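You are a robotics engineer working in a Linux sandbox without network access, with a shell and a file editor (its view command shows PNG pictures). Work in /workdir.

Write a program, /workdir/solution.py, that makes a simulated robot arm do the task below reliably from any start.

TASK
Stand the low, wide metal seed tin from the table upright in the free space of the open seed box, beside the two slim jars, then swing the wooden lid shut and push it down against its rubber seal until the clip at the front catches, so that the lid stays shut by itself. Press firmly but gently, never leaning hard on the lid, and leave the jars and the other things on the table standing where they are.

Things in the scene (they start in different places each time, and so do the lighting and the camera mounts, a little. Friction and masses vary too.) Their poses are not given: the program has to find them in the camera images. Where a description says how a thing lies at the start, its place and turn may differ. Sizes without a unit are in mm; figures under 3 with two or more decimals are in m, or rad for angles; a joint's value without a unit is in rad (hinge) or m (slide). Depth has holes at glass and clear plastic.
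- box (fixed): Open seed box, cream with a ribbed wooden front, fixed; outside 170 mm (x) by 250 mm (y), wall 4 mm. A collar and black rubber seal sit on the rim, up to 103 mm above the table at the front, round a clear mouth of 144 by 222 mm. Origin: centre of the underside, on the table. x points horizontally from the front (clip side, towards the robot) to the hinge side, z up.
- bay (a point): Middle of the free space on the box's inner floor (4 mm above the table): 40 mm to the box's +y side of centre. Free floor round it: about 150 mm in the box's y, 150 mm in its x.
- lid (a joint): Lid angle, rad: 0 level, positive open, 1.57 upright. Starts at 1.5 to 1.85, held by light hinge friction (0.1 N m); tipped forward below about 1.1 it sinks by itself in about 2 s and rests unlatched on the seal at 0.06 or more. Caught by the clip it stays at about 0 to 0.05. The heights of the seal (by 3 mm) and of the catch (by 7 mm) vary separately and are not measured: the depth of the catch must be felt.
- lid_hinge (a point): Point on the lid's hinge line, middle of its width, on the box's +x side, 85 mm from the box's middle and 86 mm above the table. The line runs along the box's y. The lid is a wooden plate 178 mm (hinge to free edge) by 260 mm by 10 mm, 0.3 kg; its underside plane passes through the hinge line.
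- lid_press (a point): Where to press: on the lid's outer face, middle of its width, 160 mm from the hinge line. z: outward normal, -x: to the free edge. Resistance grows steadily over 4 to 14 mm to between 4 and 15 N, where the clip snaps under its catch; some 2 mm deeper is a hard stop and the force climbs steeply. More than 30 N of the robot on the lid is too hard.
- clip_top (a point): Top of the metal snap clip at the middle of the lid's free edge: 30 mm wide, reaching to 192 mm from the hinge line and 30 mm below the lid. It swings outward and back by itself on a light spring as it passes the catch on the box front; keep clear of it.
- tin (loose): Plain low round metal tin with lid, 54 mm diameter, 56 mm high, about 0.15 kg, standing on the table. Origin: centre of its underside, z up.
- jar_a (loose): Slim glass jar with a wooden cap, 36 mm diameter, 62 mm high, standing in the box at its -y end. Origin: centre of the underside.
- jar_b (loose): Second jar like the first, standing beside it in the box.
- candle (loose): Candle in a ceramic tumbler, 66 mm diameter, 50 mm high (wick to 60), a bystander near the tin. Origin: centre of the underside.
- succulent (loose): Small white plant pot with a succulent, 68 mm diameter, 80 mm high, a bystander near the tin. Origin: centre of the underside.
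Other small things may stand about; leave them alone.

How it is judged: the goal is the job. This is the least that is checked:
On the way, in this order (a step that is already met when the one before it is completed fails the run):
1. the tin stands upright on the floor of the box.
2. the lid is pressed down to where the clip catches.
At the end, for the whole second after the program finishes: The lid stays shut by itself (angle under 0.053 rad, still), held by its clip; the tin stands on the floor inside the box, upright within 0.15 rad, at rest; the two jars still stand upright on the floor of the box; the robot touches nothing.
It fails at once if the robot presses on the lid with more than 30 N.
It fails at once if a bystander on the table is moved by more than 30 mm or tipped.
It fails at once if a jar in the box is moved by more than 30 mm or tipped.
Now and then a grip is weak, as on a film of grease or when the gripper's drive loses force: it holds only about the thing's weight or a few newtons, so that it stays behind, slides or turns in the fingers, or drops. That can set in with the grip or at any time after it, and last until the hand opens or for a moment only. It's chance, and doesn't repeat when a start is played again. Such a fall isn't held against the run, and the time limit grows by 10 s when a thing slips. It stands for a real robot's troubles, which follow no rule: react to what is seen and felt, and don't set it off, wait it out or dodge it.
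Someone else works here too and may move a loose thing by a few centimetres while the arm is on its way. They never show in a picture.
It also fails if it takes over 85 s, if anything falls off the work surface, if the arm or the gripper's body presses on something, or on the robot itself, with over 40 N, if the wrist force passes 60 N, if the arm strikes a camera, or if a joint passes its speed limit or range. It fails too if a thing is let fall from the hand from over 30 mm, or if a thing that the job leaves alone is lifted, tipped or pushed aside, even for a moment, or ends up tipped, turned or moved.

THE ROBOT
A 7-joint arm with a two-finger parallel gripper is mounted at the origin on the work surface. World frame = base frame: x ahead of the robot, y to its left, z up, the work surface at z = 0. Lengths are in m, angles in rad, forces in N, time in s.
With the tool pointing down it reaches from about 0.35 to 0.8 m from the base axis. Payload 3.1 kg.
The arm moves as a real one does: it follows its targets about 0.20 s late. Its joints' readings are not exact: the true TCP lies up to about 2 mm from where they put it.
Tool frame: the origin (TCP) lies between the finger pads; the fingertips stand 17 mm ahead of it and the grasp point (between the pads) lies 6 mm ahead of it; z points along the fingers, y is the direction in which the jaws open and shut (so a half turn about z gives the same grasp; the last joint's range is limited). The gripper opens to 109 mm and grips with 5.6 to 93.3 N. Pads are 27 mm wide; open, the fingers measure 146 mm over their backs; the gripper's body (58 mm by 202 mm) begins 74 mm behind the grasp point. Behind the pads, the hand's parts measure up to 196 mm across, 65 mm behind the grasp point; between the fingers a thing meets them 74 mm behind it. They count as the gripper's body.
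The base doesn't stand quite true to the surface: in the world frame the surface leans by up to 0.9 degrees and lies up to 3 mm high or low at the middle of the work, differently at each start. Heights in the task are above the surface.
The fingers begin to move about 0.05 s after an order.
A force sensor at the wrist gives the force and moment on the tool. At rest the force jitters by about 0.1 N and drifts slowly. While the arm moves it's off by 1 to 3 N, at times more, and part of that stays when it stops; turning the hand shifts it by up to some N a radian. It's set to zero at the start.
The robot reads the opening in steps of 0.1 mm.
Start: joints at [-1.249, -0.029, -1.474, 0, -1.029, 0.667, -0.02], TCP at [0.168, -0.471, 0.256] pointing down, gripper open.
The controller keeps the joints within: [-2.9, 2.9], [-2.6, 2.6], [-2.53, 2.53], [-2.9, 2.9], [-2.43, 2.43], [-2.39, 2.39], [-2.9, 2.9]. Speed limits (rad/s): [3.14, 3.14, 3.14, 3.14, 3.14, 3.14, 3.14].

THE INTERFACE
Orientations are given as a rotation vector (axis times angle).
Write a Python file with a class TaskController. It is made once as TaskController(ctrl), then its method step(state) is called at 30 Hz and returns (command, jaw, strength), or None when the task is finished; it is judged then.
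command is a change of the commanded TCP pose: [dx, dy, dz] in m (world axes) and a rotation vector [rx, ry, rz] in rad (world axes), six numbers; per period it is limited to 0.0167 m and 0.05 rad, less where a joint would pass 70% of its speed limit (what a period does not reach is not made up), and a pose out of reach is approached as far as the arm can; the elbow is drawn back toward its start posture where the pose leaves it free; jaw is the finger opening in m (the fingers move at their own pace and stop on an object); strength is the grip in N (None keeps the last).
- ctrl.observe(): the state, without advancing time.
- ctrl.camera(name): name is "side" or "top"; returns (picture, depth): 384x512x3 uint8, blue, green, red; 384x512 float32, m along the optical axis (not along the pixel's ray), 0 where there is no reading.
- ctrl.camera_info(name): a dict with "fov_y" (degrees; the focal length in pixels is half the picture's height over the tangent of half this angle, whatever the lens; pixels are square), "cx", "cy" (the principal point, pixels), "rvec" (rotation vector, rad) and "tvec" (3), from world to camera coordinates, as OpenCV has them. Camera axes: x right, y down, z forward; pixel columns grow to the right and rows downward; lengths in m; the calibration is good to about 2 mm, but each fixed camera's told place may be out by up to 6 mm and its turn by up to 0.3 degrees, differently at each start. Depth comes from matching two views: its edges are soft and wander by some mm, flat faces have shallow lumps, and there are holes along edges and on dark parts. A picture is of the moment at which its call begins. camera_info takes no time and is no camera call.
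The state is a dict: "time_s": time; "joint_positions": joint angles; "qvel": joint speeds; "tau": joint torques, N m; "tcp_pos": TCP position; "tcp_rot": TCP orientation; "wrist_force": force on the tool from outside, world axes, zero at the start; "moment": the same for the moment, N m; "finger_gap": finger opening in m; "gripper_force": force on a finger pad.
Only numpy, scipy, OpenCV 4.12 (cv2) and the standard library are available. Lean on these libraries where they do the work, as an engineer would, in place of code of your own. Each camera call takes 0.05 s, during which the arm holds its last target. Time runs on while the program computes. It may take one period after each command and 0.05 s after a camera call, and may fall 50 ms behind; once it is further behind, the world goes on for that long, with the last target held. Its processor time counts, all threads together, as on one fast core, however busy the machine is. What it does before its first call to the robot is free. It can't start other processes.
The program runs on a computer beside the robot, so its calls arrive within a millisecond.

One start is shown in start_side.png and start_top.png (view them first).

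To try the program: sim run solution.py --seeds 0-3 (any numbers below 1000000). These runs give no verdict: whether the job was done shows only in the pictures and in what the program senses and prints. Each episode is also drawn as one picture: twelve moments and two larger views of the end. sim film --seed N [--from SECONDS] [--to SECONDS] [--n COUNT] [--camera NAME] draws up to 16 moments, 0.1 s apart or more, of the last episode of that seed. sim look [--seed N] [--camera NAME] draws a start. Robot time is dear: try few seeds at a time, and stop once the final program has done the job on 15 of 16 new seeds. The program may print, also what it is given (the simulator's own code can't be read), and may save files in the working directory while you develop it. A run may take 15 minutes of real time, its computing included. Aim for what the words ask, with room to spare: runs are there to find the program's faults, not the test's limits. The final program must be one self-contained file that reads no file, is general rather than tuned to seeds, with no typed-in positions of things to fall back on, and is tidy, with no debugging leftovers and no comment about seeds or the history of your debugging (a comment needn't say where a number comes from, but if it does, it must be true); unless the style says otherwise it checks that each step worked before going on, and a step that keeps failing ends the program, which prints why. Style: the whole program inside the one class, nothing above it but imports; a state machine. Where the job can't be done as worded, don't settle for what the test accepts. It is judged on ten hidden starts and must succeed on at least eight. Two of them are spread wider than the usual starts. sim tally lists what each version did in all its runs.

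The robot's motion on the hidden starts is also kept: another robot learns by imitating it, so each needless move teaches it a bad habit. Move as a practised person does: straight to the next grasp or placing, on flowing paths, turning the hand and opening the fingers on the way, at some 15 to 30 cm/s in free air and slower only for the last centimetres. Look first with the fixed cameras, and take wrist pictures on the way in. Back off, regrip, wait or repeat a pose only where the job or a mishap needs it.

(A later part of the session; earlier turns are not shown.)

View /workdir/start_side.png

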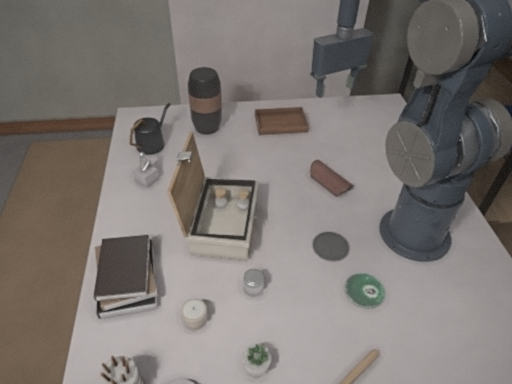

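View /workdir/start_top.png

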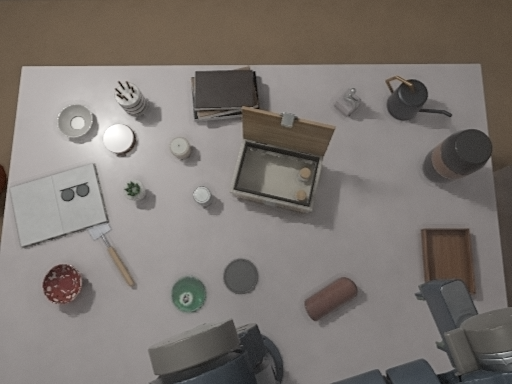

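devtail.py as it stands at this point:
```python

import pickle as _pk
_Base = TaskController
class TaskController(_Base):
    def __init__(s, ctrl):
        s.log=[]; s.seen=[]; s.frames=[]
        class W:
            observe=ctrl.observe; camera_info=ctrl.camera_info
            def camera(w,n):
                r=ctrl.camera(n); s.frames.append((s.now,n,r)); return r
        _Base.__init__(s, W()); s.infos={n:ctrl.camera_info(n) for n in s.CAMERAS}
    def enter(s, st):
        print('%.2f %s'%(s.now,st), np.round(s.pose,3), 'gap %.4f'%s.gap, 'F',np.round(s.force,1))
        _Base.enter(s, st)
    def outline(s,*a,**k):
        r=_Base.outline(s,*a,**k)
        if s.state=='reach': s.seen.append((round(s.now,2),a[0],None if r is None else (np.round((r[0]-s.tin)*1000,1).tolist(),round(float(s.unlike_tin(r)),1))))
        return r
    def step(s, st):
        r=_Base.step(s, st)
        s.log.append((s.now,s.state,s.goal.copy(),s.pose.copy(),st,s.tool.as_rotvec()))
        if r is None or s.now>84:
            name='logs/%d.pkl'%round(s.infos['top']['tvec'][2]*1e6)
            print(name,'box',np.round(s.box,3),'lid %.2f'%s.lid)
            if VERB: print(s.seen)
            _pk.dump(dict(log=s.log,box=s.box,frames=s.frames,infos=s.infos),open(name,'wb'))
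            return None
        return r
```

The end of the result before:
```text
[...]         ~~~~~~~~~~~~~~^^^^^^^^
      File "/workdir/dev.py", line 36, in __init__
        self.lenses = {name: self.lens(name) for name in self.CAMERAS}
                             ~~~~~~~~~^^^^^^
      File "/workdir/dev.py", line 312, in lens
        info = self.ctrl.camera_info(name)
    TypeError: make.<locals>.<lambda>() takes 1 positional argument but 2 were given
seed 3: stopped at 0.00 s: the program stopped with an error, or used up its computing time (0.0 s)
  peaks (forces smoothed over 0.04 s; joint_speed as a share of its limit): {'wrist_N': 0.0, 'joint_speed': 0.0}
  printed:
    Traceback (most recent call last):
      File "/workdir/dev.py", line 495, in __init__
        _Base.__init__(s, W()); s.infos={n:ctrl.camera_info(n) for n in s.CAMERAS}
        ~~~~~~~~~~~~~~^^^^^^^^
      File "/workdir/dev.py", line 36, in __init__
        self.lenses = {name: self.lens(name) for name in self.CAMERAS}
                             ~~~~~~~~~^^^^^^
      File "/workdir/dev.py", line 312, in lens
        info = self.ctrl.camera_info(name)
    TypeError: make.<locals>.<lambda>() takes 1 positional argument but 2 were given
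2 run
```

```bash
cd /workdir; sed -i 's/observe=ctrl.observe; camera_info=ctrl.camera_info/observe=staticmethod(ctrl.observe); camera_info=staticmethod(ctrl.camera_info)/' devtail.py
(cat solution.py devtail.py; echo VERB=1) > dev.py; sim run dev.py --seeds 0,3
```

```text
seed 0: ran (17.82 s, 0.23 s of it while the program computed)
  peaks (forces smoothed over 0.04 s; joint_speed as a share of its limit): {'wrist_N': 26.37, 'joint_speed': 0.26}
  printed:
    0.10 reach [ 0.165 -0.462  0.248  0.342  0.   ] gap 0.1093 F [-0.2  0.2 -0.4]
    4.65 grip [0.511 0.155 0.059 1.225 0.   ] gap 0.0920 F [-3.3 -0.5 -0.6]
    4.95 carry [0.511 0.155 0.058 1.225 0.   ] gap 0.0531 F [-3.1 -0.5 -0.4]
    7.88 release [ 0.467 -0.066  0.062  1.225  0.   ] gap 0.0531 F [-5.  -1.9 23.4]
    8.05 swing [ 0.467 -0.066  0.059  1.225  0.   ] gap 0.0681 F [-4.  -0.2 -1.6]
    12.12 press [ 0.41  -0.089  0.164  1.224  0.   ] gap 0.0740 F [-3.2 -0.9 -0.3]
    15.02 leave [ 0.403 -0.086  0.119  1.226  0.   ] gap 0.0740 F [-9.6  0.4 20.5]
    16.52 finished [ 0.406 -0.087  0.182  1.226  0.   ] gap 0.0740 F [-3.5  0.3  1.2]
    logs/1209329.pkl box [ 0.463 -0.101 -0.346] lid 1.77
    [(0.37, 'side', ([-1.1, -1.4], 0.5)), (0.65, 'top', ([-3.4, -0.3], 2.1)), (0.93, 'side', ([-0.2, -0.2], 1.8)), (1.22, 'top', ([-1.1, -1.0], 0.5)), (1.5, 'side', ([-0.4, -0.3], 2.4)), (1.78, 'top', ([-0.7, -0.9], 1.6)), (2.07, 'side', ([0.2, -0.6], 0.5)), (2.35, 'top', ([-0.9, -0.6], 1.4)), (2.63, 'side', ([-1.3, -1.3], 1.7)), (2.92, 'top', None), (3.2, 'side', ([-0.3, -1.2], 0.2)), (3.48, 'top', None), (3.77, 'side', None)]
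seed 3: ran (19.29 s, 0.26 s of it while the program computed)
  peaks (forces smoothed over 0.04 s; joint_speed as a share of its limit): {'wrist_N': 24.87, 'joint_speed': 0.29}; upsets: ['tin was moved 25 mm at 3.3 s']
  printed:
    0.10 reach [ 0.171 -0.469  0.257  0.342  0.   ] gap 0.1093 F [-0.1 -0.  -0.1]
    3.76 reach [0.558 0.155 0.148 1.374 0.   ] gap 0.0920 F [-0.5  0.5  0.6]
    5.49 grip [0.632 0.315 0.053 1.6   0.   ] gap 0.0920 F [-0.8  0.1 -0.5]
    5.79 carry [0.631 0.315 0.052 1.6   0.   ] gap 0.0535 F [-0.9  0.  -0.5]
    9.53 release [ 0.536 -0.075  0.054  1.6    0.   ] gap 0.0535 F [-3.5 -0.5 13.8]
    9.69 swing [ 0.536 -0.075  0.049  1.6    0.   ] gap 0.0683 F [-2.  -0.2 -0.6]
    13.39 press [ 0.49  -0.116  0.158  1.6    0.   ] gap 0.0740 F [-1.2 -0.3 -0.2]
    16.49 leave [ 0.484 -0.116  0.111  1.602  0.   ] gap 0.0740 F [-7.9 -1.  20.3]
    17.99 finished [ 0.487 -0.117  0.175  1.6    0.   ] gap 0.0740 F [0.  0.1 0.9]
    logs/1236730.pkl box [ 0.548 -0.112  0.029] lid 1.55
    [(0.39, 'side', ([-0.0, -0.2], 0.6)), (0.64, 'top', ([0.7, -0.1], 1.6)), (0.93, 'side', ([0.4, -0.5], 1.2)), (1.21, 'top', ([0.2, 0.8], 0.5)), (1.49, 'side', ([-0.2, -0.4], 0.3)), (1.77, 'top', ([-1.0, -0.9], 0.3)), (2.06, 'side', ([0.3, 0.1], 0.2)), (2.34, 'top', ([0.3, 0.2], 1.2)), (2.62, 'side', ([-0.3, 0.9], 0.2)), (2.91, 'top', ([0.9, 0.5], 0.2)), (3.19, 'side', ([-0.1, 0.6], 0.4)), (3.48, 'top', None), (3.76, 'side', ([-13.9, 22.7], 0.3)), (4.04, 'side', ([1.4, -1.4], 0.2)), (4.33, 'top', None), (4.61, 'side', None)]
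seed 0 drawn, picture: /workdir/pics/film_16_0.png
seed 3 drawn, picture: /workdir/pics/film_16_3.png
2 run
```

View /workdir/pics/film_16_0.png

```bash
cd /workdir; python3 -c "import matplotlib; print(matplotlib.__version__)"; cat > lg.py <<'E'
import pickle,sys,numpy as np
np.set_printoptions(precision=1,suppress=True,linewidth=200)
d=pickle.load(open('logs/%s.pkl'%sys.argv[1],'rb'));a,b,k=float(sys.argv[2]),float(sys.argv[3]),int(sys.argv[4])
for t,s,g,p,st,r in [x for x in d['log'] if a<=x[0]<=b][::k]:
    print('%.2f %-7s'%(t,s),g[:3]*1000,'err',(p-g)[:3]*1000,'F',st['wrist_force'],'gap %.1f pad %.1f'%(st['finger_gap']*1000,st['gripper_force']),np.round(st['joint_positions'],2).tolist() if len(sys.argv)>5 else '')
E
python3 lg.py 1209329 0 13 5 j;python3 lg.py 1209329 13 17 2; python3 lg.py 1236730 14 18 2;  python3 lg.py 1236730 8.5 10 1
```

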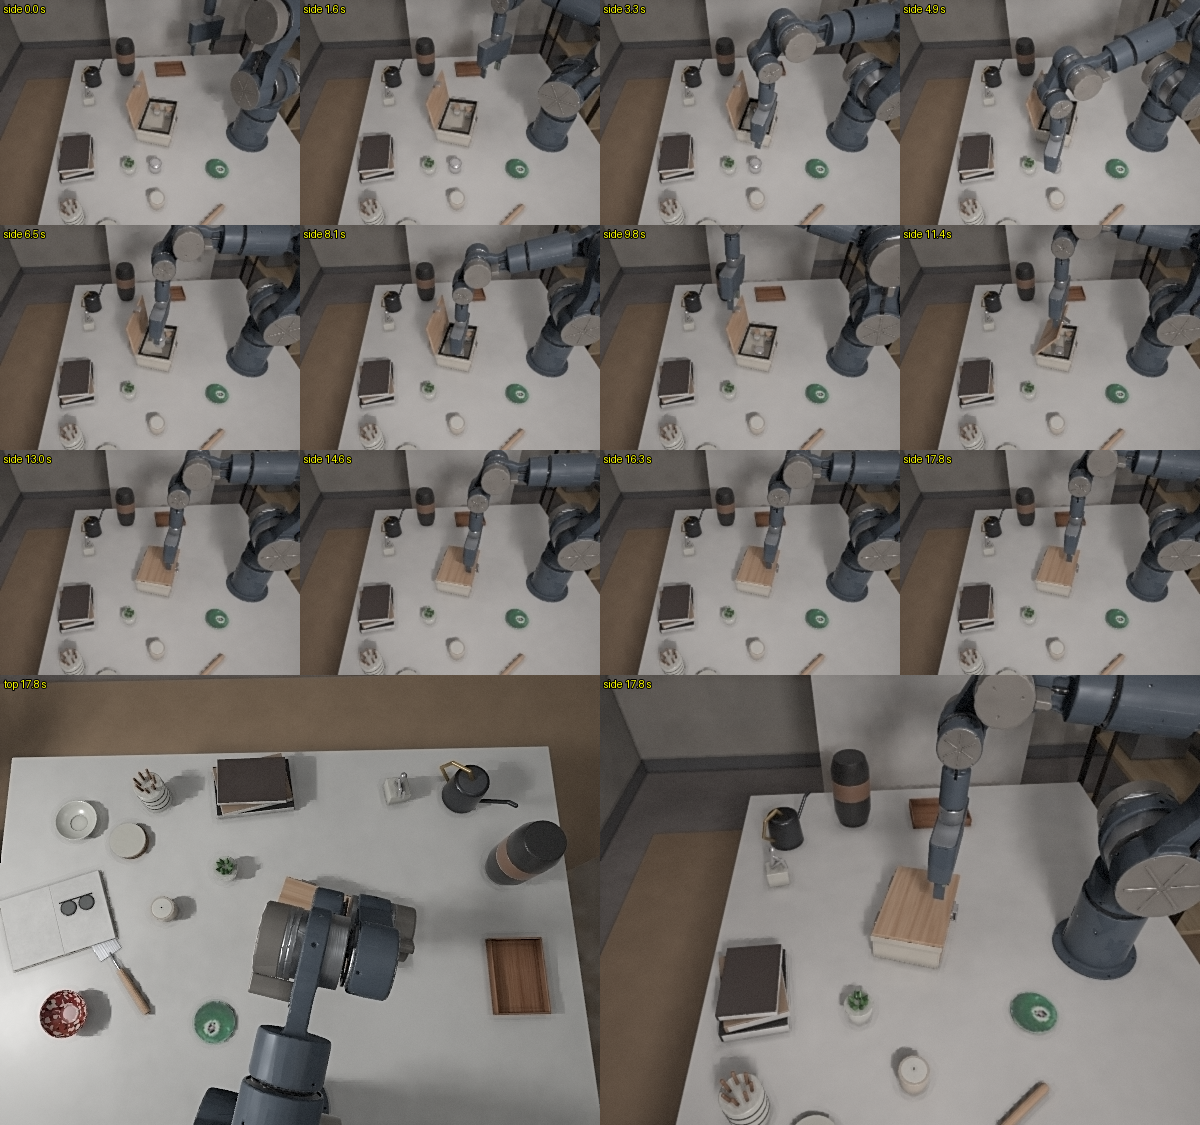

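```text
0.10 reach   [ 166.2 -459.6  248.1] err [-1.1 -2.   0.1] F [0. 0. 0.] gap 109.3 pad 0.0 [-1.25, -0.02, -1.49, 0.0, -1.03, 0.67, -0.02]
0.55 reach   [ 180.2 -434.2  246.2] err [-12.8 -26.3   4.6] F [-1.6 -1.8 -1.7] gap 93.4 pad 0.0 [-1.24, -0.04, -1.5, -0.0, -1.03, 0.65, -0.02]
0.77 reach   [ 200.4 -397.5  243.4] err [-17.9 -41.9  12.6] F [-0.8  1.   0.9] gap 92.0 pad 0.0 [-1.2, -0.1, -1.54, 0.0, -1.06, 0.63, -0.01]
0.93 reach   [ 222.3 -357.9  240.4] err [-26.  -56.2  13.2] F [-0.7 -0.3 -2.2] gap 92.0 pad 0.0 [-1.15, -0.15, -1.59, -0.0, -1.08, 0.61, 0.0]
1.15 reach   [ 247.2 -312.6  237. ] err [-26.6 -59.2  14.7] F [-0.4 -1.2 -0.4] gap 92.0 pad 0.0 [-1.06, -0.24, -1.66, -0.0, -1.12, 0.58, 0.03]
1.37 reach   [ 272.2 -267.4  233.6] err [-25.4 -56.5  15.1] F [-1.5  2.  -0.8] gap 92.0 pad 0.0 [-0.94, -0.31, -1.73, -0.0, -1.15, 0.56, 0.08]
1.58 reach   [ 297.1 -222.1  230.2] err [-23.2 -53.4  14.6] F [-0.2  2.6 -0.1] gap 92.0 pad 0.0 [-0.82, -0.37, -1.78, -0.0, -1.18, 0.54, 0.14]
1.75 reach   [ 319.  -182.5  227.2] err [-26.4 -59.5  15.1] F [-0.8  1.5 -0.9] gap 92.0 pad 0.0 [-0.72, -0.4, -1.8, -0.0, -1.2, 0.53, 0.19]
1.97 reach   [ 343.9 -137.2  223.7] err [-26.3 -58.8  15.1] F [-2.2 -3.1 -0.7] gap 92.0 pad 0.0 [-0.58, -0.42, -1.82, -0.0, -1.21, 0.52, 0.26]
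2.18 reach   [368.7 -92.3 217.1] err [-24.3 -54.1  18.5] F [-1.7  2.5 -0.7] gap 92.0 pad 0.0 [-0.43, -0.42, -1.83, -0.0, -1.2, 0.51, 0.34]
2.35 reach   [389.9 -53.7 206.1] err [-27.2 -58.5  23.9] F [-2.2 -0.2 -0.8] gap 92.0 pad 0.0 [-0.33, -0.4, -1.83, -0.0, -1.19, 0.51, 0.39]
2.57 reach   [413.7 -10.7 189.2] err [-26.8 -56.8  29.5] F [-2.9 -1.2  0.8] gap 92.0 pad 0.0 [-0.2, -0.36, -1.82, -0.0, -1.16, 0.5, 0.46]
2.78 reach   [437.3  32.2 172. ] err [-26.2 -54.   28.9] F [-1.8 -0.3 -2.6] gap 92.0 pad 0.0 [-0.08, -0.29, -1.81, -0.0, -1.12, 0.49, 0.51]
3.00 reach   [461.   75.2 154.8] err [-23.9 -51.2  28.5] F [-3.  -1.   0.2] gap 92.0 pad 0.0 [0.03, -0.21, -1.77, -0.0, -1.07, 0.49, 0.56]
3.17 reach   [481.7 112.8 139.7] err [-26.5 -56.9  30.8] F [-3.3 -0.2 -0.9] gap 92.0 pad 0.0 [0.1, -0.14, -1.74, -0.0, -1.03, 0.49, 0.58]
3.38 reach   [502.8 151.1 123.9] err [-25.2 -51.7  27.6] F [-5.5 -3.  -1.4] gap 92.0 pad 0.0 [0.18, -0.03, -1.69, -0.0, -0.98, 0.5, 0.61]
3.60 reach   [508.8 161.9  93.9] err [ -8.3 -21.8  39.3] F [-3.   1.5 -2. ] gap 92.0 pad 0.0 [0.25, 0.07, -1.62, -0.0, -0.92, 0.5, 0.62]
3.77 reach   [508.8 161.9  74.7] err [-0.8 -9.2 38.9] F [-2.3  0.1  0.1] gap 92.0 pad 0.0 [0.27, 0.12, -1.62, -0.0, -0.89, 0.49, 0.62]
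3.98 reach   [508.8 161.9  55.2] err [ 0.6 -7.6 32.6] F [-3.9 -0.5  0.7] gap 92.0 pad 0.0 [0.28, 0.16, -1.64, -0.0, -0.87, 0.47, 0.62]
4.15 reach   [508.8 161.9  48. ] err [ 1.4 -7.3 23.1] F [-3.4 -1.3 -1. ] gap 92.0 pad 0.0 [0.28, 0.18, -1.65, -0.0, -0.85, 0.45, 0.62]
4.32 reach   [508.8 161.9  48. ] err [ 0.3 -7.4 12.1] F [-3.7 -0.6 -1.3] gap 92.0 pad 0.0 [0.28, 0.19, -1.66, -0.0, -0.84, 0.43, 0.62]
4.48 reach   [508.8 161.9  48. ] err [ 2.3 -6.6 11.5] F [-3.3 -0.5 -0.6] gap 92.0 pad 0.0 [0.28, 0.19, -1.66, -0.0, -0.84, 0.43, 0.62]
4.65 grip    [508.8 161.9  48. ] err [ 2.  -6.7 10.9] F [-3.3 -0.5 -0.6] gap 92.0 pad 0.0 [0.28, 0.2, -1.66, -0.0, -0.84, 0.43, 0.62]
4.82 grip    [508.8 161.9  48. ] err [ 1.8 -6.7 10.4] F [-3.5 -0.5 -0.6] gap 76.5 pad 0.0 [0.28, 0.2, -1.66, -0.0, -0.84, 0.43, 0.62]
4.98 carry   [508.8 161.9  50.3] err [ 1.9 -6.8  8. ] F [-3.4 -0.5 -0.4] gap 53.1 pad 25.0 [0.28, 0.2, -1.66, -0.0, -0.84, 0.43, 0.62]
5.15 carry   [508.8 161.9  69.8] err [  1.4  -6.9 -11.4] F [-3.  -0.7 -4. ] gap 53.1 pad 25.0 [0.28, 0.2, -1.66, -0.0, -0.84, 0.43, 0.62]
5.32 carry   [508.8 161.9 108.7] err [ -1.2  -7.5 -36.5] F [-3.3 -1.  -5.3] gap 53.1 pad 25.0 [0.28, 0.18, -1.65, -0.0, -0.86, 0.45, 0.62]
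5.48 carry   [507.8 157.1 154.3] err [  2.6  -1.5 -46.3] F [-4.1 -1.7 -3. ] gap 53.1 pad 25.0 [0.28, 0.14, -1.61, -0.0, -0.89, 0.49, 0.62]
5.65 carry   [503.  132.5 179.8] err [  9.   20.5 -27.8] F [-3.9  0.8 -0.7] gap 53.1 pad 25.0 [0.27, 0.09, -1.57, -0.0, -0.92, 0.54, 0.61]
5.82 carry   [494.4  89.2 185. ] err [13.6 43.4 -2.6] F [-3.  -0.  -0.9] gap 53.1 pad 25.0 [0.24, 0.05, -1.55, -0.0, -0.95, 0.57, 0.58]
5.98 carry   [485.3  43.4 185. ] err [14.6 51.   9.5] F [-2.4  0.1 -0.6] gap 53.1 pad 25.0 [0.17, -0.0, -1.57, -0.0, -0.98, 0.57, 0.51]
6.15 carry   [476.3  -2.4 185. ] err [14.1 52.1 11.5] F [-4.  -0.3 -1.6] gap 53.1 pad 25.0 [0.08, -0.05, -1.61, -0.0, -1.0, 0.56, 0.42]
6.32 carry   [468.7 -40.8 173.9] err [12.7 45.  23.1] F [-5.  -1.8 -1. ] gap 53.1 pad 25.0 [-0.02, -0.08, -1.64, -0.0, -1.02, 0.55, 0.33]
6.48 carry   [465.8 -55.3 152.9] err [ 8.2 18.7 37.2] F [-4.1 -2.8 -1.6] gap 53.1 pad 25.0 [-0.1, -0.1, -1.67, 0.0, -1.02, 0.53, 0.25]
6.65 carry   [465.  -59.3 128.3] err [ 3.8  1.6 43.8] F [-2.9 -1.9 -1.8] gap 53.1 pad 25.0 [-0.15, -0.1, -1.71, 0.0, -1.01, 0.5, 0.2]
6.82 carry   [465.  -59.3 103.3] err [ 2.  -4.5 43.5] F [-3.4 -1.4 -2.8] gap 53.1 pad 25.0 [-0.16, -0.08, -1.74, 0.0, -0.99, 0.47, 0.18]
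6.98 carry   [465.  -59.3  78.3] err [ 1.8 -5.7 43. ] F [-3.2 -0.6 -1.8] gap 53.1 pad 25.0 [-0.17, -0.05, -1.78, 0.0, -0.97, 0.43, 0.18]
7.15 carry   [465.  -59.3  64.9] err [ 1.8 -6.2 31.6] F [-2.7  0.1 -1.6] gap 53.1 pad 25.0 [-0.17, -0.03, -1.8, 0.0, -0.95, 0.4, 0.18]
7.32 carry   [465.  -59.3  60.7] err [ 0.1 -6.3 18.2] F [-3.7 -0.4 -3.3] gap 53.1 pad 25.0 [-0.17, -0.01, -1.82, 0.0, -0.93, 0.38, 0.18]
7.48 carry   [465.  -59.3  56.5] err [ 2.6 -6.9 17.2] F [-3.  -0.4 -2.4] gap 53.1 pad 25.0 [-0.17, 0.0, -1.83, 0.0, -0.92, 0.37, 0.18]
7.65 carry   [465.  -59.3  52.4] err [ 2.1 -6.9 16.4] F [-3.8 -0.8 -2.5] gap 53.1 pad 25.0 [-0.17, 0.01, -1.83, 0.0, -0.92, 0.37, 0.18]
7.82 carry   [465.  -59.3  48.2] err [ 1.8 -6.9 16. ] F [-3.2 -0.1 -2.5] gap 53.1 pad 25.0 [-0.17, 0.01, -1.84, 0.0, -0.91, 0.36, 0.18]
7.98 release [465.  -59.3  47.4] err [ 3.5 -7.2 14. ] F [-1.5 -1.2 -0.2] gap 57.6 pad 0.0 [-0.17, 0.02, -1.84, 0.0, -0.91, 0.36, 0.18]
8.15 swing   [465.  -59.3  55.1] err [ 1.1 -6.8  2.7] F [-3.6 -0.5 -0.7] gap 73.3 pad 0.0 [-0.17, 0.02, -1.84, 0.0, -0.9, 0.36, 0.18]
8.32 swing   [465.  -59.3  82.1] err [ -0.2  -6.6 -20.9] F [-4.1 -0.9 -1.9] gap 74.0 pad 0.0 [-0.17, 0.02, -1.84, 0.0, -0.91, 0.36, 0.18]
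8.48 swing   [465.3 -60.  115.4] err [  1.1  -5.9 -31.3] F [-3.9 -1.  -0.2] gap 74.0 pad 0.0 [-0.17, -0.01, -1.82, 0.0, -0.93, 0.39, 0.18]
8.65 swing   [466.6 -64.  149.3] err [  1.7  -2.8 -32.5] F [-3.5 -2.7 -1.8] gap 74.0 pad 0.0 [-0.17, -0.05, -1.78, 0.0, -0.96, 0.43, 0.18]
8.82 swing   [470.2 -74.4 193.1] err [ -1.8   4.6 -43.6] F [-3.5  0.1 -2.5] gap 74.0 pad 0.0 [-0.18, -0.07, -1.74, 0.0, -0.99, 0.47, 0.17]
8.98 swing   [474.5 -87.  237.8] err [ -3.2   8.8 -47.7] F [-3.8 -1.   0.5] gap 74.0 pad 0.0 [-0.19, -0.09, -1.66, 0.0, -1.02, 0.53, 0.15]
9.15 swing   [ 483.2 -101.   281.3] err [ -7.7  10.7 -46.6] F [-3.  -0.7 -0.4] gap 74.0 pad 0.0 [-0.22, -0.09, -1.57, 0.0, -1.04, 0.6, 0.13]
9.32 swing   [ 510.6 -117.1  306.6] err [-27.2  13.4 -26.8] F [-3.6 -0.8 -0.4] gap 74.0 pad 0.0 [-0.24, -0.07, -1.46, 0.0, -1.04, 0.68, 0.11]
9.48 swing   [ 553.3 -133.6  311. ] err [-48.4  14.4   0.4] F [-5.2 -0.7  1.8] gap 74.0 pad 0.0 [-0.26, 0.0, -1.34, 0.0, -1.02, 0.76, 0.09]
9.65 swing   [ 594.4 -148.4  310.4] err [-52.9  13.1  11.5] F [-2.5 -1.8  0.5] gap 74.0 pad 0.0 [-0.27, 0.12, -1.2, 0.01, -0.97, 0.83, 0.08]
9.82 swing   [ 614.2 -155.6  294.4] err [-32.8   5.1  26.2] F [-2.1 -1.  -0.5] gap 74.0 pad 0.0 [-0.28, 0.26, -1.07, 0.01, -0.91, 0.89, 0.07]
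9.98 swing   [ 616.4 -156.3  269.7] err [-9.4 -3.6 37.5] F [-3.4 -0.2 -0.7] gap 74.0 pad 0.0 [-0.28, 0.34, -1.0, 0.01, -0.87, 0.92, 0.07]
10.15 swing   [ 605.6 -152.5  252.6] err [ 9.  -9.9 34. ] F [-2.4  0.3 -1. ] gap 74.0 pad 0.0 [-0.28, 0.36, -1.02, 0.01, -0.85, 0.9, 0.07]
10.32 swing   [ 582.8 -144.2  255. ] err [ 24.9 -16.2  11. ] F [-2.5 -1.6 -2.3] gap 74.0 pad 0.0 [-0.28, 0.34, -1.08, 0.01, -0.85, 0.85, 0.07]
10.48 swing   [ 559.4 -135.8  257.5] err [ 30.9 -18.7   7.2] F [-0.6 -2.1 -1.9] gap 74.0 pad 0.7 [-0.28, 0.28, -1.15, 0.01, -0.88, 0.82, 0.07]
10.65 swing   [ 536.  -127.4  256.2] err [ 33.2 -19.5  12.2] F [-1.3 -3.  -0.4] gap 74.0 pad 0.9 [-0.28, 0.21, -1.22, 0.01, -0.91, 0.78, 0.07]
10.82 swing   [ 513.  -119.1  250.8] err [ 33.5 -19.7  18. ] F [-2.6 -4.3  0.6] gap 74.0 pad 1.0 [-0.28, 0.13, -1.3, 0.01, -0.94, 0.75, 0.07]
10.98 swing   [ 491.1 -111.2  241.7] err [ 32.4 -19.   23.7] F [-2.1 -2.3  1.7] gap 74.0 pad 0.9 [-0.27, 0.06, -1.37, 0.01, -0.97, 0.71, 0.08]
11.15 swing   [ 470.5 -103.8  229.6] err [ 30.6 -18.1  28.2] F [-3.6 -1.2  1.1] gap 74.0 pad 0.7 [-0.27, -0.01, -1.45, 0.01, -1.0, 0.67, 0.08]
11.32 swing   [451.6 -97.  214.7] err [ 28.3 -17.2  32. ] F [-4.  -1.9  1.6] gap 74.0 pad 0.6 [-0.26, -0.07, -1.53, 0.01, -1.03, 0.63, 0.08]
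11.48 swing   [434.9 -91.  197.2] err [ 25.6 -16.2  35.6] F [-3.6 -1.2 -0.3] gap 74.0 pad 0.5 [-0.26, -0.13, -1.61, 0.01, -1.05, 0.59, 0.09]
11.65 swing   [420.7 -85.9 177.2] err [ 22.7 -15.1  38.9] F [-3.  -1.6  1.3] gap 74.0 pad 0.3 [-0.26, -0.18, -1.69, 0.01, -1.06, 0.55, 0.09]
11.82 swing   [409.3 -81.8 155.8] err [ 19.4 -13.7  41.2] F [-3.9 -2.   0.2] gap 74.0 pad 0.2 [-0.25, -0.22, -1.76, 0.01, -1.07, 0.5, 0.09]
11.98 swing   [404.6 -80.1 144.4] err [ 11.9 -10.9  31.9] F [-2.8 -0.8 -0.6] gap 74.0 pad 0.1 [-0.25, -0.25, -1.83, 0.01, -1.08, 0.46, 0.1]
12.15 press   [402.8 -79.4 138.8] err [ 6.2 -8.7 22.3] F [-2.6 -0.9 -0.7] gap 74.0 pad 0.0 [-0.25, -0.26, -1.87, 0.01, -1.08, 0.44, 0.1]
12.32 press   [402.8 -79.4 136.8] err [ 2. -7. 15.] F [-3.7 -0.3 -1.2] gap 74.0 pad 0.0 [-0.24, -0.26, -1.89, 0.01, -1.08, 0.42, 0.1]
12.48 press   [402.8 -79.4 134.8] err [ 2.7 -6.9 14.4] F [-3.5 -0.3 -0.1] gap 74.0 pad 0.0 [-0.24, -0.26, -1.89, 0.01, -1.07, 0.42, 0.1]
12.65 press   [402.8 -79.4 132.8] err [ 2.  -6.7 13.4] F [-3.4 -0.5 -0.3] gap 74.0 pad 0.0 [-0.24, -0.26, -1.9, 0.01, -1.07, 0.41, 0.1]
12.82 press   [402.8 -79.4 130.8] err [ 1.7 -6.8 13. ] F [-3.5 -0.7 -0.7] gap 74.0 pad 0.0 [-0.24, -0.26, -1.9, 0.01, -1.07, 0.41, 0.1]
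12.98 press   [402.8 -79.4 128.8] err [ 1.6 -6.8 12.9] F [-3.4 -0.9 -0.1] gap 74.0 pad 0.0 [-0.24, -0.25, -1.9, 0.01, -1.07, 0.41, 0.1]
13.02 press   [402.8 -79.4 128.4] err [ 1.6 -6.8 12.9] F [-3.  -0.9 -0.4] gap 74.0 pad 0.0 
13.08 press   [402.8 -79.4 127.6] err [ 1.6 -6.8 12.8] F [-3.  -0.6 -0.2] gap 74.0 pad 0.0 
13.15 press   [402.8 -79.4 126.8] err [ 1.6 -6.8 12.8] F [-3.1 -0.9 -0.4] gap 74.0 pad 0.0 
13.22 press   [402.8 -79.4 126. ] err [ 1.6 -6.8 12.8] F [-3.5 -0.7 -0.1] gap 74.0 pad 0.0 
13.28 press   [402.8 -79.4 125.2] err [ 1.6 -6.8 12.8] F [-3.5 -0.8 -0.6] gap 74.0 pad 0.0 
13.35 press   [402.8 -79.4 124.4] err [ 1.6 -6.8 12.8] F [-3.3 -0.8 -0.2] gap 74.0 pad 0.0 
13.42 press   [402.8 -79.4 123.6] err [ 1.6 -6.8 12.8] F [-3.4 -0.4 -0.3] gap 74.0 pad 0.0 
13.48 press   [402.8 -79.4 122.8] err [ 1.6 -6.8 12.8] F [-3.9 -0.3 -0.4] gap 74.0 pad 0.0 
13.55 press   [402.8 -79.4 122. ] err [ 1.6 -6.8 12.8] F [-3.6 -0.4 -0.4] gap 74.0 pad 0.0 
13.62 press   [402.8 -79.4 121.2] err [ 1.6 -6.8 12.8] F [-3.6 -0.4 -0.6] gap 74.0 pad 0.0 
13.68 press   [402.8 -79.4 120.4] err [ 1.6 -6.8 12.8] F [-3.2 -0.5 -0.4] gap 74.0 pad 0.0 
13.75 press   [402.8 -79.4 119.6] err [ 1.6 -6.8 12.8] F [-3.6 -0.6 -0.3] gap 74.0 pad 0.0 
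13.82 press   [402.8 -79.4 118.8] err [ 1.6 -6.8 12.8] F [-3.4 -0.9 -0.5] gap 74.0 pad 0.0 
13.88 press   [402.8 -79.4 118. ] err [ 1.6 -6.8 12.8] F [-3.6 -0.9 -0.6] gap 74.0 pad 0.0 
13.95 press   [402.8 -79.4 117.2] err [ 1.6 -6.8 12.8] F [-4.  -0.6 -0.2] gap 74.0 pad 0.0 
14.02 press   [402.8 -79.4 116.4] err [ 1.6 -6.8 12.8] F [-3.7 -0.6 -0.1] gap 74.0 pad 0.0 
14.08 press   [402.8 -79.4 115.6] err [ 1.5 -6.8 12.8] F [-3.7 -0.4  0.6] gap 74.0 pad 0.3 
14.15 press   [402.8 -79.4 114.8] err [ 1.5 -6.8 12.9] F [-4.  0.  1.] gap 74.0 pad 0.6 
14.22 press   [402.8 -79.4 114. ] err [ 1.4 -6.8 12.9] F [-4.1 -0.6  1.7] gap 74.0 pad 1.0 
14.28 press   [402.8 -79.4 113.2] err [ 1.3 -6.7 13. ] F [-4.5 -0.3  2.4] gap 74.0 pad 1.4 
14.35 press   [402.8 -79.4 112.4] err [ 1.2 -6.7 13. ] F [-4.8 -0.4  3.3] gap 74.0 pad 1.7 
14.42 press   [402.8 -79.4 111.6] err [ 1.1 -6.7 13. ] F [-5.  -0.1  4.1] gap 74.0 pad 2.1 
14.48 press   [402.8 -79.4 110.8] err [ 1.1 -6.6 13. ] F [-5.7 -0.   4.9] gap 74.0 pad 2.5 
14.55 press   [402.8 -79.4 110. ] err [ 1.  -6.6 13. ] F [-5.9 -0.   5.6] gap 74.0 pad 2.9 
14.62 press   [402.8 -79.4 109.2] err [ 0.9 -6.6 13. ] F [-6.1 -0.2  6. ] gap 74.0 pad 3.1 
14.68 press   [402.8 -79.4 108.4] err [ 0.9 -6.6 13. ] F [-6.3  0.2  6.2] gap 74.0 pad 3.3 
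14.75 press   [402.8 -79.4 107.6] err [ 0.8 -6.6 13.1] F [-6.7 -0.   7.5] gap 74.0 pad 3.9 
14.82 press   [402.8 -79.4 106.8] err [ 0.7 -6.5 13.2] F [-6.9  0.3  8.3] gap 74.0 pad 4.2 
14.88 press   [402.8 -79.4 106. ] err [ 0.7 -6.5 13.3] F [-7.2 -0.1  8.6] gap 74.0 pad 4.6 
14.95 press   [402.8 -79.4 105.5] err [ 0.7 -6.5 13.5] F [-8.2  0.6 12.5] gap 74.0 pad 6.2 
15.02 leave   [402.8 -79.4 106. ] err [ 0.7 -6.5 12.9] F [-9.6  0.4 20.5] gap 74.0 pad 10.4 
15.08 leave   [402.8 -79.4 107.4] err [ 0.7 -6.5 11.5] F [-10.4   0.7  25. ] gap 74.0 pad 12.7 
15.15 leave   [402.8 -79.4 108.7] err [ 0.7 -6.5 10.1] F [-10.6   0.5  25.3] gap 74.0 pad 12.8 
15.22 leave   [402.8 -79.4 110. ] err [ 0.7 -6.5  8.8] F [-10.3   0.5  25.3] gap 74.0 pad 12.8 
15.28 leave   [402.8 -79.4 111.4] err [ 0.7 -6.5  7.5] F [-10.3   0.6  23.7] gap 74.0 pad 12.0 
15.35 leave   [402.8 -79.4 112.7] err [ 0.7 -6.5  6.2] F [-9.2  0.2 16.5] gap 74.0 pad 8.3 
15.42 leave   [402.8 -79.4 114. ] err [ 0.7 -6.5  5. ] F [-7.6  0.1  8.2] gap 74.0 pad 4.2 
15.48 leave   [402.8 -79.4 115.4] err [ 0.7 -6.5  4.2] F [-6.8  0.2  6.5] gap 74.0 pad 3.5 
15.55 leave   [402.8 -79.4 116.7] err [ 0.8 -6.6  4.1] F [-6.4 -0.5  5.1] gap 74.0 pad 2.8 
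15.62 leave   [402.8 -79.4 118. ] err [ 1.4 -6.8  3.9] F [-3.4 -0.9 -0.1] gap 74.0 pad 0.0 
15.68 leave   [402.8 -79.4 119.4] err [ 2.3 -7.   3.8] F [-2.5 -0.9 -1. ] gap 74.0 pad 0.0 
15.75 leave   [402.8 -79.4 120.7] err [ 1.8 -6.8  4.2] F [-2.9 -0.8 -0.7] gap 74.0 pad 0.0 
15.82 leave   [402.8 -79.4 122. ] err [ 1.8 -6.8  4.7] F [-3.4 -0.6 -0.4] gap 74.0 pad 0.0 
15.88 leave   [402.8 -79.4 123.4] err [ 1.9 -6.8  5.1] F [-3.  -0.6 -0.6] gap 74.0 pad 0.0 
15.95 leave   [402.8 -79.4 124.7] err [ 1.9 -6.8  5.4] F [-3.3 -0.3 -0.6] gap 74.0 pad 0.0 
16.02 leave   [402.8 -79.4 128.4] err [ 1.8 -6.8  3.2] F [-3.7 -0.7 -0.5] gap 74.0 pad 0.0 
16.08 leave   [402.8 -79.4 135.2] err [ 1.7 -6.7 -2.2] F [-2.9 -0.9 -0.8] gap 74.0 pad 0.0 
16.15 leave   [402.8 -79.4 145.1] err [  1.2  -6.5 -10.1] F [-3.1 -0.6 -1.6] gap 74.0 pad 0.0 
16.22 leave   [402.8 -79.4 157.8] err [  0.6  -6.3 -19.1] F [-3.4 -1.  -1.8] gap 74.0 pad 0.0 
16.28 leave   [402.8 -79.4 170.1] err [  0.5  -6.2 -24.8] F [-3.4 -1.2 -1.9] gap 74.0 pad 0.0 
16.35 leave   [402.8 -79.4 179. ] err [  0.9  -6.3 -24.2] F [-3.3 -1.3 -1.5] gap 74.0 pad 0.0 
16.42 leave   [402.8 -79.4 184.4] err [  2.1  -6.5 -18.1] F [-4.3 -2.   0. ] gap 74.0 pad 0.0 
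16.48 leave   [402.8 -79.4 185.4] err [ 3.3 -7.1 -7.8] F [-2.7 -0.8 -0.3] gap 74.0 pad 0.0 
14.03 press   [ 484.8 -113.8  131.6] err [ 0.2 -2.3  6.9] F [-1.4  0.2  0. ] gap 74.0 pad 0.0 
14.09 press   [ 484.8 -113.8  130.8] err [ 0.2 -2.3  6.9] F [-1.5  0.2 -0.2] gap 74.0 pad 0.0 
14.16 press   [ 484.8 -113.8  130. ] err [ 0.1 -2.3  6.8] F [-1.3  0.2  0.1] gap 74.0 pad 0.0 
14.22 press   [ 484.8 -113.8  129.2] err [ 0.1 -2.3  6.8] F [-0.8 -0.2 -0. ] gap 74.0 pad 0.0 
14.29 press   [ 484.8 -113.8  128.4] err [ 0.1 -2.2  6.7] F [-0.7  0.3 -0.3] gap 74.0 pad 0.0 
14.36 press   [ 484.8 -113.8  127.6] err [ 0.1 -2.2  6.7] F [-1.   0.  -0.1] gap 74.0 pad 0.0 
14.43 press   [ 484.8 -113.8  126.8] err [ 0.  -2.2  6.7] F [-0.7  0.2 -0.1] gap 74.0 pad 0.0 
14.49 press   [ 484.8 -113.8  126. ] err [ 0.  -2.2  6.7] F [-0.7  0.3 -0.1] gap 74.0 pad 0.0 
14.56 press   [ 484.8 -113.8  125.2] err [ 0.  -2.2  6.7] F [-0.9  0.  -0.5] gap 74.0 pad 0.0 
14.62 press   [ 484.8 -113.8  124.4] err [ 0.  -2.2  6.7] F [-0.9 -0.  -0.1] gap 74.0 pad 0.0 
14.69 press   [ 484.8 -113.8  123.6] err [ 0.  -2.2  6.6] F [-1.2  0.1 -0.3] gap 74.0 pad 0.0 
14.76 press   [ 484.8 -113.8  122.8] err [ 0.  -2.2  6.6] F [-1.1  0.4 -0.1] gap 74.0 pad 0.0 
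14.82 press   [ 484.8 -113.8  122. ] err [ 0.  -2.2  6.6] F [-1.1  0.2 -0. ] gap 74.0 pad 0.0 
14.89 press   [ 484.8 -113.8  121.2] err [ 0.  -2.2  6.6] F [-1.2  0.1 -0. ] gap 74.0 pad 0.0 
14.96 press   [ 484.8 -113.8  120.4] err [ 0.  -2.3  6.6] F [-1.   0.4 -0.2] gap 74.0 pad 0.0 
15.03 press   [ 484.8 -113.8  119.6] err [ 0.  -2.3  6.6] F [-1.3 -0.1 -0.4] gap 74.0 pad 0.0 
15.09 press   [ 484.8 -113.8  118.8] err [ 0.  -2.3  6.6] F [-1.  -0.1 -0.2] gap 74.0 pad 0.0 
15.16 press   [ 484.8 -113.8  118. ] err [ 0.  -2.3  6.6] F [-0.8  0.   0.4] gap 74.0 pad 0.0 
15.22 press   [ 484.8 -113.8  117.2] err [-0.1 -2.3  6.7] F [-1.5 -0.   0.9] gap 74.0 pad 0.4 
15.29 press   [ 484.8 -113.8  116.4] err [-0.1 -2.3  6.8] F [-1.7 -0.3  1.8] gap 74.0 pad 0.8 
15.36 press   [ 484.8 -113.8  115.6] err [-0.2 -2.2  6.8] F [-1.8  0.   2.4] gap 74.0 pad 1.2 
15.43 press   [ 484.8 -113.8  114.8] err [-0.3 -2.2  6.9] F [-2.   0.1  2.9] gap 74.0 pad 1.4 
15.49 press   [ 484.8 -113.8  114. ] err [-0.4 -2.2  6.9] F [-2.4 -0.3  3.3] gap 74.0 pad 1.7 
15.56 press   [ 484.8 -113.8  113.2] err [-0.4 -2.2  6.8] F [-2.5 -0.3  4. ] gap 74.0 pad 2.0 
15.62 press   [ 484.8 -113.8  112.4] err [-0.5 -2.2  6.8] F [-2.8 -0.2  5. ] gap 74.0 pad 2.4 
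15.69 press   [ 484.8 -113.8  111.6] err [-0.6 -2.2  6.9] F [-3.2 -0.2  5.6] gap 74.0 pad 2.8 
15.76 press   [ 484.8 -113.8  110.8] err [-0.7 -2.2  6.9] F [-3.5 -0.5  6.1] gap 74.0 pad 3.1 
15.82 press   [ 484.8 -113.8  110. ] err [-0.7 -2.2  7. ] F [-3.8 -0.6  6.7] gap 74.0 pad 3.5 
15.89 press   [ 484.8 -113.8  109.2] err [-0.8 -2.2  7. ] F [-3.9 -0.6  7.5] gap 74.0 pad 3.8 
15.96 press   [ 484.8 -113.8  108.4] err [-0.8 -2.2  7.1] F [-4.3 -0.6  8.2] gap 74.0 pad 4.2 
16.02 press   [ 484.8 -113.8  107.6] err [-0.9 -2.2  7.2] F [-4.9 -0.9  8.6] gap 74.0 pad 4.5 
16.09 press   [ 484.8 -113.8  106.8] err [-0.9 -2.2  7.3] F [-5.2 -0.6  9. ] gap 74.0 pad 4.7 
16.16 press   [ 484.8 -113.8  106. ] err [-1.  -2.2  7.3] F [-5.  -0.4  9.5] gap 74.0 pad 5.0 
16.23 press   [ 484.8 -113.8  105.3] err [-1.  -2.2  7.4] F [-5.1 -0.8 11.1] gap 74.0 pad 5.5 
16.29 press   [ 484.8 -113.8  104.6] err [-1.1 -2.2  7.4] F [-5.7 -0.8 12. ] gap 74.0 pad 5.9 
16.36 press   [ 484.8 -113.8  104. ] err [-1.1 -2.2  7.3] F [-6.1 -1.  12.8] gap 74.0 pad 6.5 
16.43 press   [ 484.8 -113.8  103.7] err [-1.1 -2.2  7.1] F [-7.2 -1.7 19.7] gap 74.0 pad 10.6 
16.49 leave   [ 484.8 -113.8  104.1] err [-1.1 -2.2  6.7] F [-7.9 -1.  20.3] gap 74.0 pad 10.3 
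16.56 leave   [ 484.8 -113.8  105.4] err [-1.1 -2.2  5.3] F [-8.7 -0.7 23. ] gap 74.0 pad 11.6 
16.62 leave   [ 484.8 -113.8  106.8] err [-1.1 -2.2  4. ] F [-8.6 -0.9 23.9] gap 74.0 pad 12.0 
16.69 leave   [ 484.8 -113.8  108.1] err [-1.1 -2.2  2.6] F [-8.7 -0.9 23.4] gap 74.0 pad 11.9 
16.76 leave   [ 484.8 -113.8  109.4] err [-1.1 -2.2  1.3] F [-8.4 -0.7 23. ] gap 74.0 pad 11.6 
16.82 leave   [ 484.8 -113.8  110.8] err [-1.1 -2.2  0. ] F [-7.4 -0.7 16.1] gap 74.0 pad 8.3 
16.89 leave   [ 484.8 -113.8  112.1] err [-1.1 -2.2 -1.1] F [-6.2 -0.6 10.9] gap 74.0 pad 5.9 
16.96 leave   [ 484.8 -113.8  113.4] err [-1.1 -2.2 -1.6] F [-5.3 -0.5 10.1] gap 74.0 pad 5.0 
17.02 leave   [ 484.8 -113.8  114.8] err [-1.  -2.2 -1.7] F [-4.6 -0.6  8.5] gap 74.0 pad 4.4 
17.09 leave   [ 484.8 -113.8  116.1] err [ 0.6 -2.4 -2.4] F [ 1.3  0.5 -0.1] gap 74.0 pad 0.0 
17.16 leave   [ 484.8 -113.8  117.4] err [ 0.1 -2.4 -2.6] F [-1.1  0.3 -1. ] gap 74.0 pad 0.0 
17.23 leave   [ 484.8 -113.8  118.8] err [ 0.  -2.3 -2.2] F [-0.6  0.1 -0.5] gap 74.0 pad 0.0 
17.29 leave   [ 484.8 -113.8  120.1] err [ 0.2 -2.4 -1.5] F [-0.6 -0.1 -0.7] gap 74.0 pad 0.0 
17.36 leave   [ 484.8 -113.8  121.4] err [ 0.4 -2.4 -1. ] F [-0.8 -0.2 -0.2] gap 74.0 pad 0.0 
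17.43 leave   [ 484.8 -113.8  122.8] err [ 0.3 -2.4 -0.8] F [-1.3 -0.1 -0.3] gap 74.0 pad 0.0 
17.49 leave   [ 484.8 -113.8  126.5] err [ 0.2 -2.3 -3. ] F [-0.9  0.3 -0.8] gap 74.0 pad 0.0 
17.56 leave   [ 484.8 -113.8  133.2] err [ 0.1 -2.3 -8.3] F [-1.2  0.1 -0.4] gap 74.0 pad 0.0 
17.62 leave   [ 484.8 -113.8  143.1] err [ -0.4  -2.1 -16.3] F [-1.2 -0.1 -1.1] gap 74.0 pad 0.0 
17.69 leave   [ 484.8 -113.8  155.9] err [ -1.1  -1.9 -25.4] F [-0.4 -0.1 -0.6] gap 74.0 pad 0.0 
17.76 leave   [ 484.8 -113.8  168.2] err [ -1.3  -1.8 -31.2] F [-0.1  0.  -1.2] gap 74.0 pad 0.0 
17.82 leave   [ 484.8 -113.8  177.1] err [ -0.8  -1.9 -30.6] F [-2.3  1.7 -1.9] gap 74.0 pad 0.0 
17.89 leave   [ 484.8 -113.8  182.5] err [  0.4  -2.2 -24.3] F [-2.   0.5 -0.5] gap 74.0 pad 0.0 
17.96 leave   [ 484.8 -113.8  183.4] err [  1.9  -2.6 -13.8] F [-1.2 -0.1  0.7] gap 74.0 pad 0.0 
8.53 carry   [535.3 -72.3  71.3] err [ 0.5 -1.2 35.8] F [-0.2 -0.2 -2. ] gap 53.5 pad 25.0 
8.56 carry   [535.3 -72.3  68.3] err [ 0.5 -1.3 33.8] F [ 0.1 -0.  -2.1] gap 53.5 pad 25.0 
8.59 carry   [535.3 -72.3  66.2] err [ 0.4 -1.4 30.9] F [-0.4  0.1 -1.5] gap 53.5 pad 25.0 
8.62 carry   [535.3 -72.3  65.2] err [ 0.3 -1.5 26.9] F [-0.5  0.1 -1.8] gap 53.5 pad 25.0 
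8.66 carry   [535.3 -72.3  64.3] err [ 0.1 -1.6 22.9] F [-0.7  0.7 -2.3] gap 53.5 pad 25.0 
8.69 carry   [535.3 -72.3  63.5] err [-0.4 -1.6 19.3] F [-0.5  0.5 -2.6] gap 53.5 pad 25.0 
8.72 carry   [535.3 -72.3  62.7] err [-0.9 -1.6 16.3] F [-0.3  0.2 -3.8] gap 53.5 pad 25.0 
8.76 carry   [535.3 -72.3  61.8] err [-1.4 -1.6 13.9] F [-1.4  0.4 -3.4] gap 53.5 pad 25.0 
8.79 carry   [535.3 -72.3  61. ] err [-1.5 -1.7 12.3] F [-1.5  0.3 -3.1] gap 53.5 pad 25.0 
8.82 carry   [535.3 -72.3  60.2] err [-1.3 -1.8 11.4] F [-2.   0.2 -3.1] gap 53.5 pad 25.0 
8.86 carry   [535.3 -72.3  59.3] err [-0.7 -1.9 11. ] F [-1.2  0.  -2.7] gap 53.5 pad 25.0 
8.89 carry   [535.3 -72.3  58.5] err [-0.  -2.1 11. ] F [-0.6 -0.  -2.4] gap 53.5 pad 25.0 
8.93 carry   [535.3 -72.3  57.7] err [ 0.6 -2.2 11. ] F [-0.5 -0.3 -1.9] gap 53.5 pad 25.0 
8.96 carry   [535.3 -72.3  56.8] err [ 1.  -2.3 11.1] F [-0.1  0.  -1.9] gap 53.5 pad 25.0 
8.99 carry   [535.3 -72.3  56. ] err [ 1.2 -2.3 11.1] F [-0.1 -0.1 -1.7] gap 53.5 pad 25.0 
9.03 carry   [535.3 -72.3  55.2] err [ 1.1 -2.3 11. ] F [-0.2  0.2 -1.9] gap 53.5 pad 25.0 
9.06 carry   [535.3 -72.3  54.3] err [ 1.  -2.3 10.8] F [-0.7  0.5 -2.1] gap 53.5 pad 25.0 
9.09 carry   [535.3 -72.3  53.5] err [ 0.8 -2.3 10.6] F [-0.7  0.3 -1.8] gap 53.5 pad 25.0 
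9.12 carry   [535.3 -72.3  52.7] err [ 0.6 -2.3 10.4] F [-0.7 -0.2 -2.2] gap 53.5 pad 25.0 
9.16 carry   [535.3 -72.3  51.8] err [ 0.5 -2.3 10.2] F [-0.7  0.1 -1.8] gap 53.5 pad 25.0 
9.19 carry   [535.3 -72.3  51. ] err [ 0.4 -2.3 10.1] F [-0.9 -0.1 -1.7] gap 53.5 pad 25.0 
9.22 carry   [535.3 -72.3  50.2] err [ 0.3 -2.3 10. ] F [-0.9  0.3 -2.2] gap 53.5 pad 25.0 
9.26 carry   [535.3 -72.3  49.3] err [ 0.3 -2.3  9.9] F [-1.2  0.2 -1.9] gap 53.5 pad 25.0 
9.29 carry   [535.3 -72.3  48.5] err [ 0.3 -2.3  9.8] F [-1.2 -0.1 -1.7] gap 53.5 pad 25.0 
9.32 carry   [535.3 -72.3  47.7] err [ 0.3 -2.3  9.8] F [-1.3 -0.4 -1.9] gap 53.5 pad 25.0 
9.36 carry   [535.3 -72.3  46.8] err [ 0.2 -2.3  9.8] F [-1.2  0.1 -1.7] gap 53.5 pad 25.0 
9.39 carry   [535.3 -72.3  46. ] err [ 0.2 -2.3  9.7] F [-1.3 -0.1 -2.1] gap 53.5 pad 25.0 
9.43 carry   [535.3 -72.3  45.2] err [ 0.2 -2.3  9.7] F [-1.4  0.1 -1.8] gap 53.5 pad 25.0 
9.46 carry   [535.3 -72.3  44.3] err [ 0.1 -2.3  9.7] F [-1.2 -0.1 -1.8] gap 53.5 pad 25.0 
9.49 carry   [535.3 -72.3  43.5] err [ 0.2 -2.3 10.3] F [-3.4  1.   1.7] gap 53.5 pad 25.0 
9.53 release [535.3 -72.3  43.5] err [ 0.6 -2.5 10.2] F [-3.5 -0.5 13.8] gap 53.5 pad 25.0 
9.56 release [535.3 -72.3  43.5] err [ 0.7 -2.5 10.2] F [-5.8 -0.2 20.3] gap 53.5 pad 25.0 
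9.59 release [535.3 -72.3  43.5] err [ 0.8 -2.5 10. ] F [-6.2  0.7  4.5] gap 54.2 pad 0.4 
9.62 release [535.3 -72.3  43.5] err [ 2.5 -2.7  8.6] F [ 2.1 -0.4  0.9] gap 57.8 pad 0.0 
9.66 release [535.3 -72.3  43.5] err [ 2.1 -2.5  6.8] F [ 0.5 -0.1 -0.8] gap 63.0 pad 0.0 
9.69 swing   [535.3 -72.3  44.3] err [ 0.3 -2.3  4.6] F [-2.  -0.2 -0.6] gap 68.3 pad 0.0 
9.72 swing   [535.3 -72.3  45.8] err [-0.5 -2.3  2.3] F [-2.7 -0.2 -0.7] gap 71.1 pad 0.0 
9.76 swing   [535.3 -72.3  48.2] err [-0.2 -2.2 -0.4] F [-0.1  0.2 -0.4] gap 72.6 pad 0.0 
9.79 swing   [535.3 -72.3  51.3] err [-0.3 -2.2 -3.6] F [-1.   0.3 -0.3] gap 73.3 pad 0.0 
9.82 swing   [535.3 -72.3  55.2] err [-0.3 -2.2 -7.3] F [-1.5  0.1 -0.2] gap 73.6 pad 0.0 
9.86 swing   [535.3 -72.3  59.8] err [  0.   -2.3 -11.8] F [-0.9 -0.2 -0.2] gap 73.9 pad 0.0 
9.89 swing   [535.3 -72.3  65.3] err [  0.1  -2.3 -17. ] F [ 0.4 -0.3 -1. ] gap 73.9 pad 0.0 
9.93 swing   [535.3 -72.3  71.5] err [ -0.8  -2.1 -22.4] F [-0.1 -0.1 -1.1] gap 74.0 pad 0.0 
9.96 swing   [535.3 -72.3  78.2] err [ -2.   -1.9 -27.3] F [-1.5 -0.3 -2.2] gap 74.0 pad 0.0 
9.99 swing   [535.3 -72.3  84.9] err [ -2.7  -1.8 -31.2] F [-1.8  0.  -3.3] gap 74.0 pad 0.0 
Traceback (most recent call last):
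  File "<string>", line 1, in <module>
    import matplotlib; print(matplotlib.__version__)
    ^^^^^^^^^^^^^^^^^
ModuleNotFoundError: No module named 'matplotlib'
```

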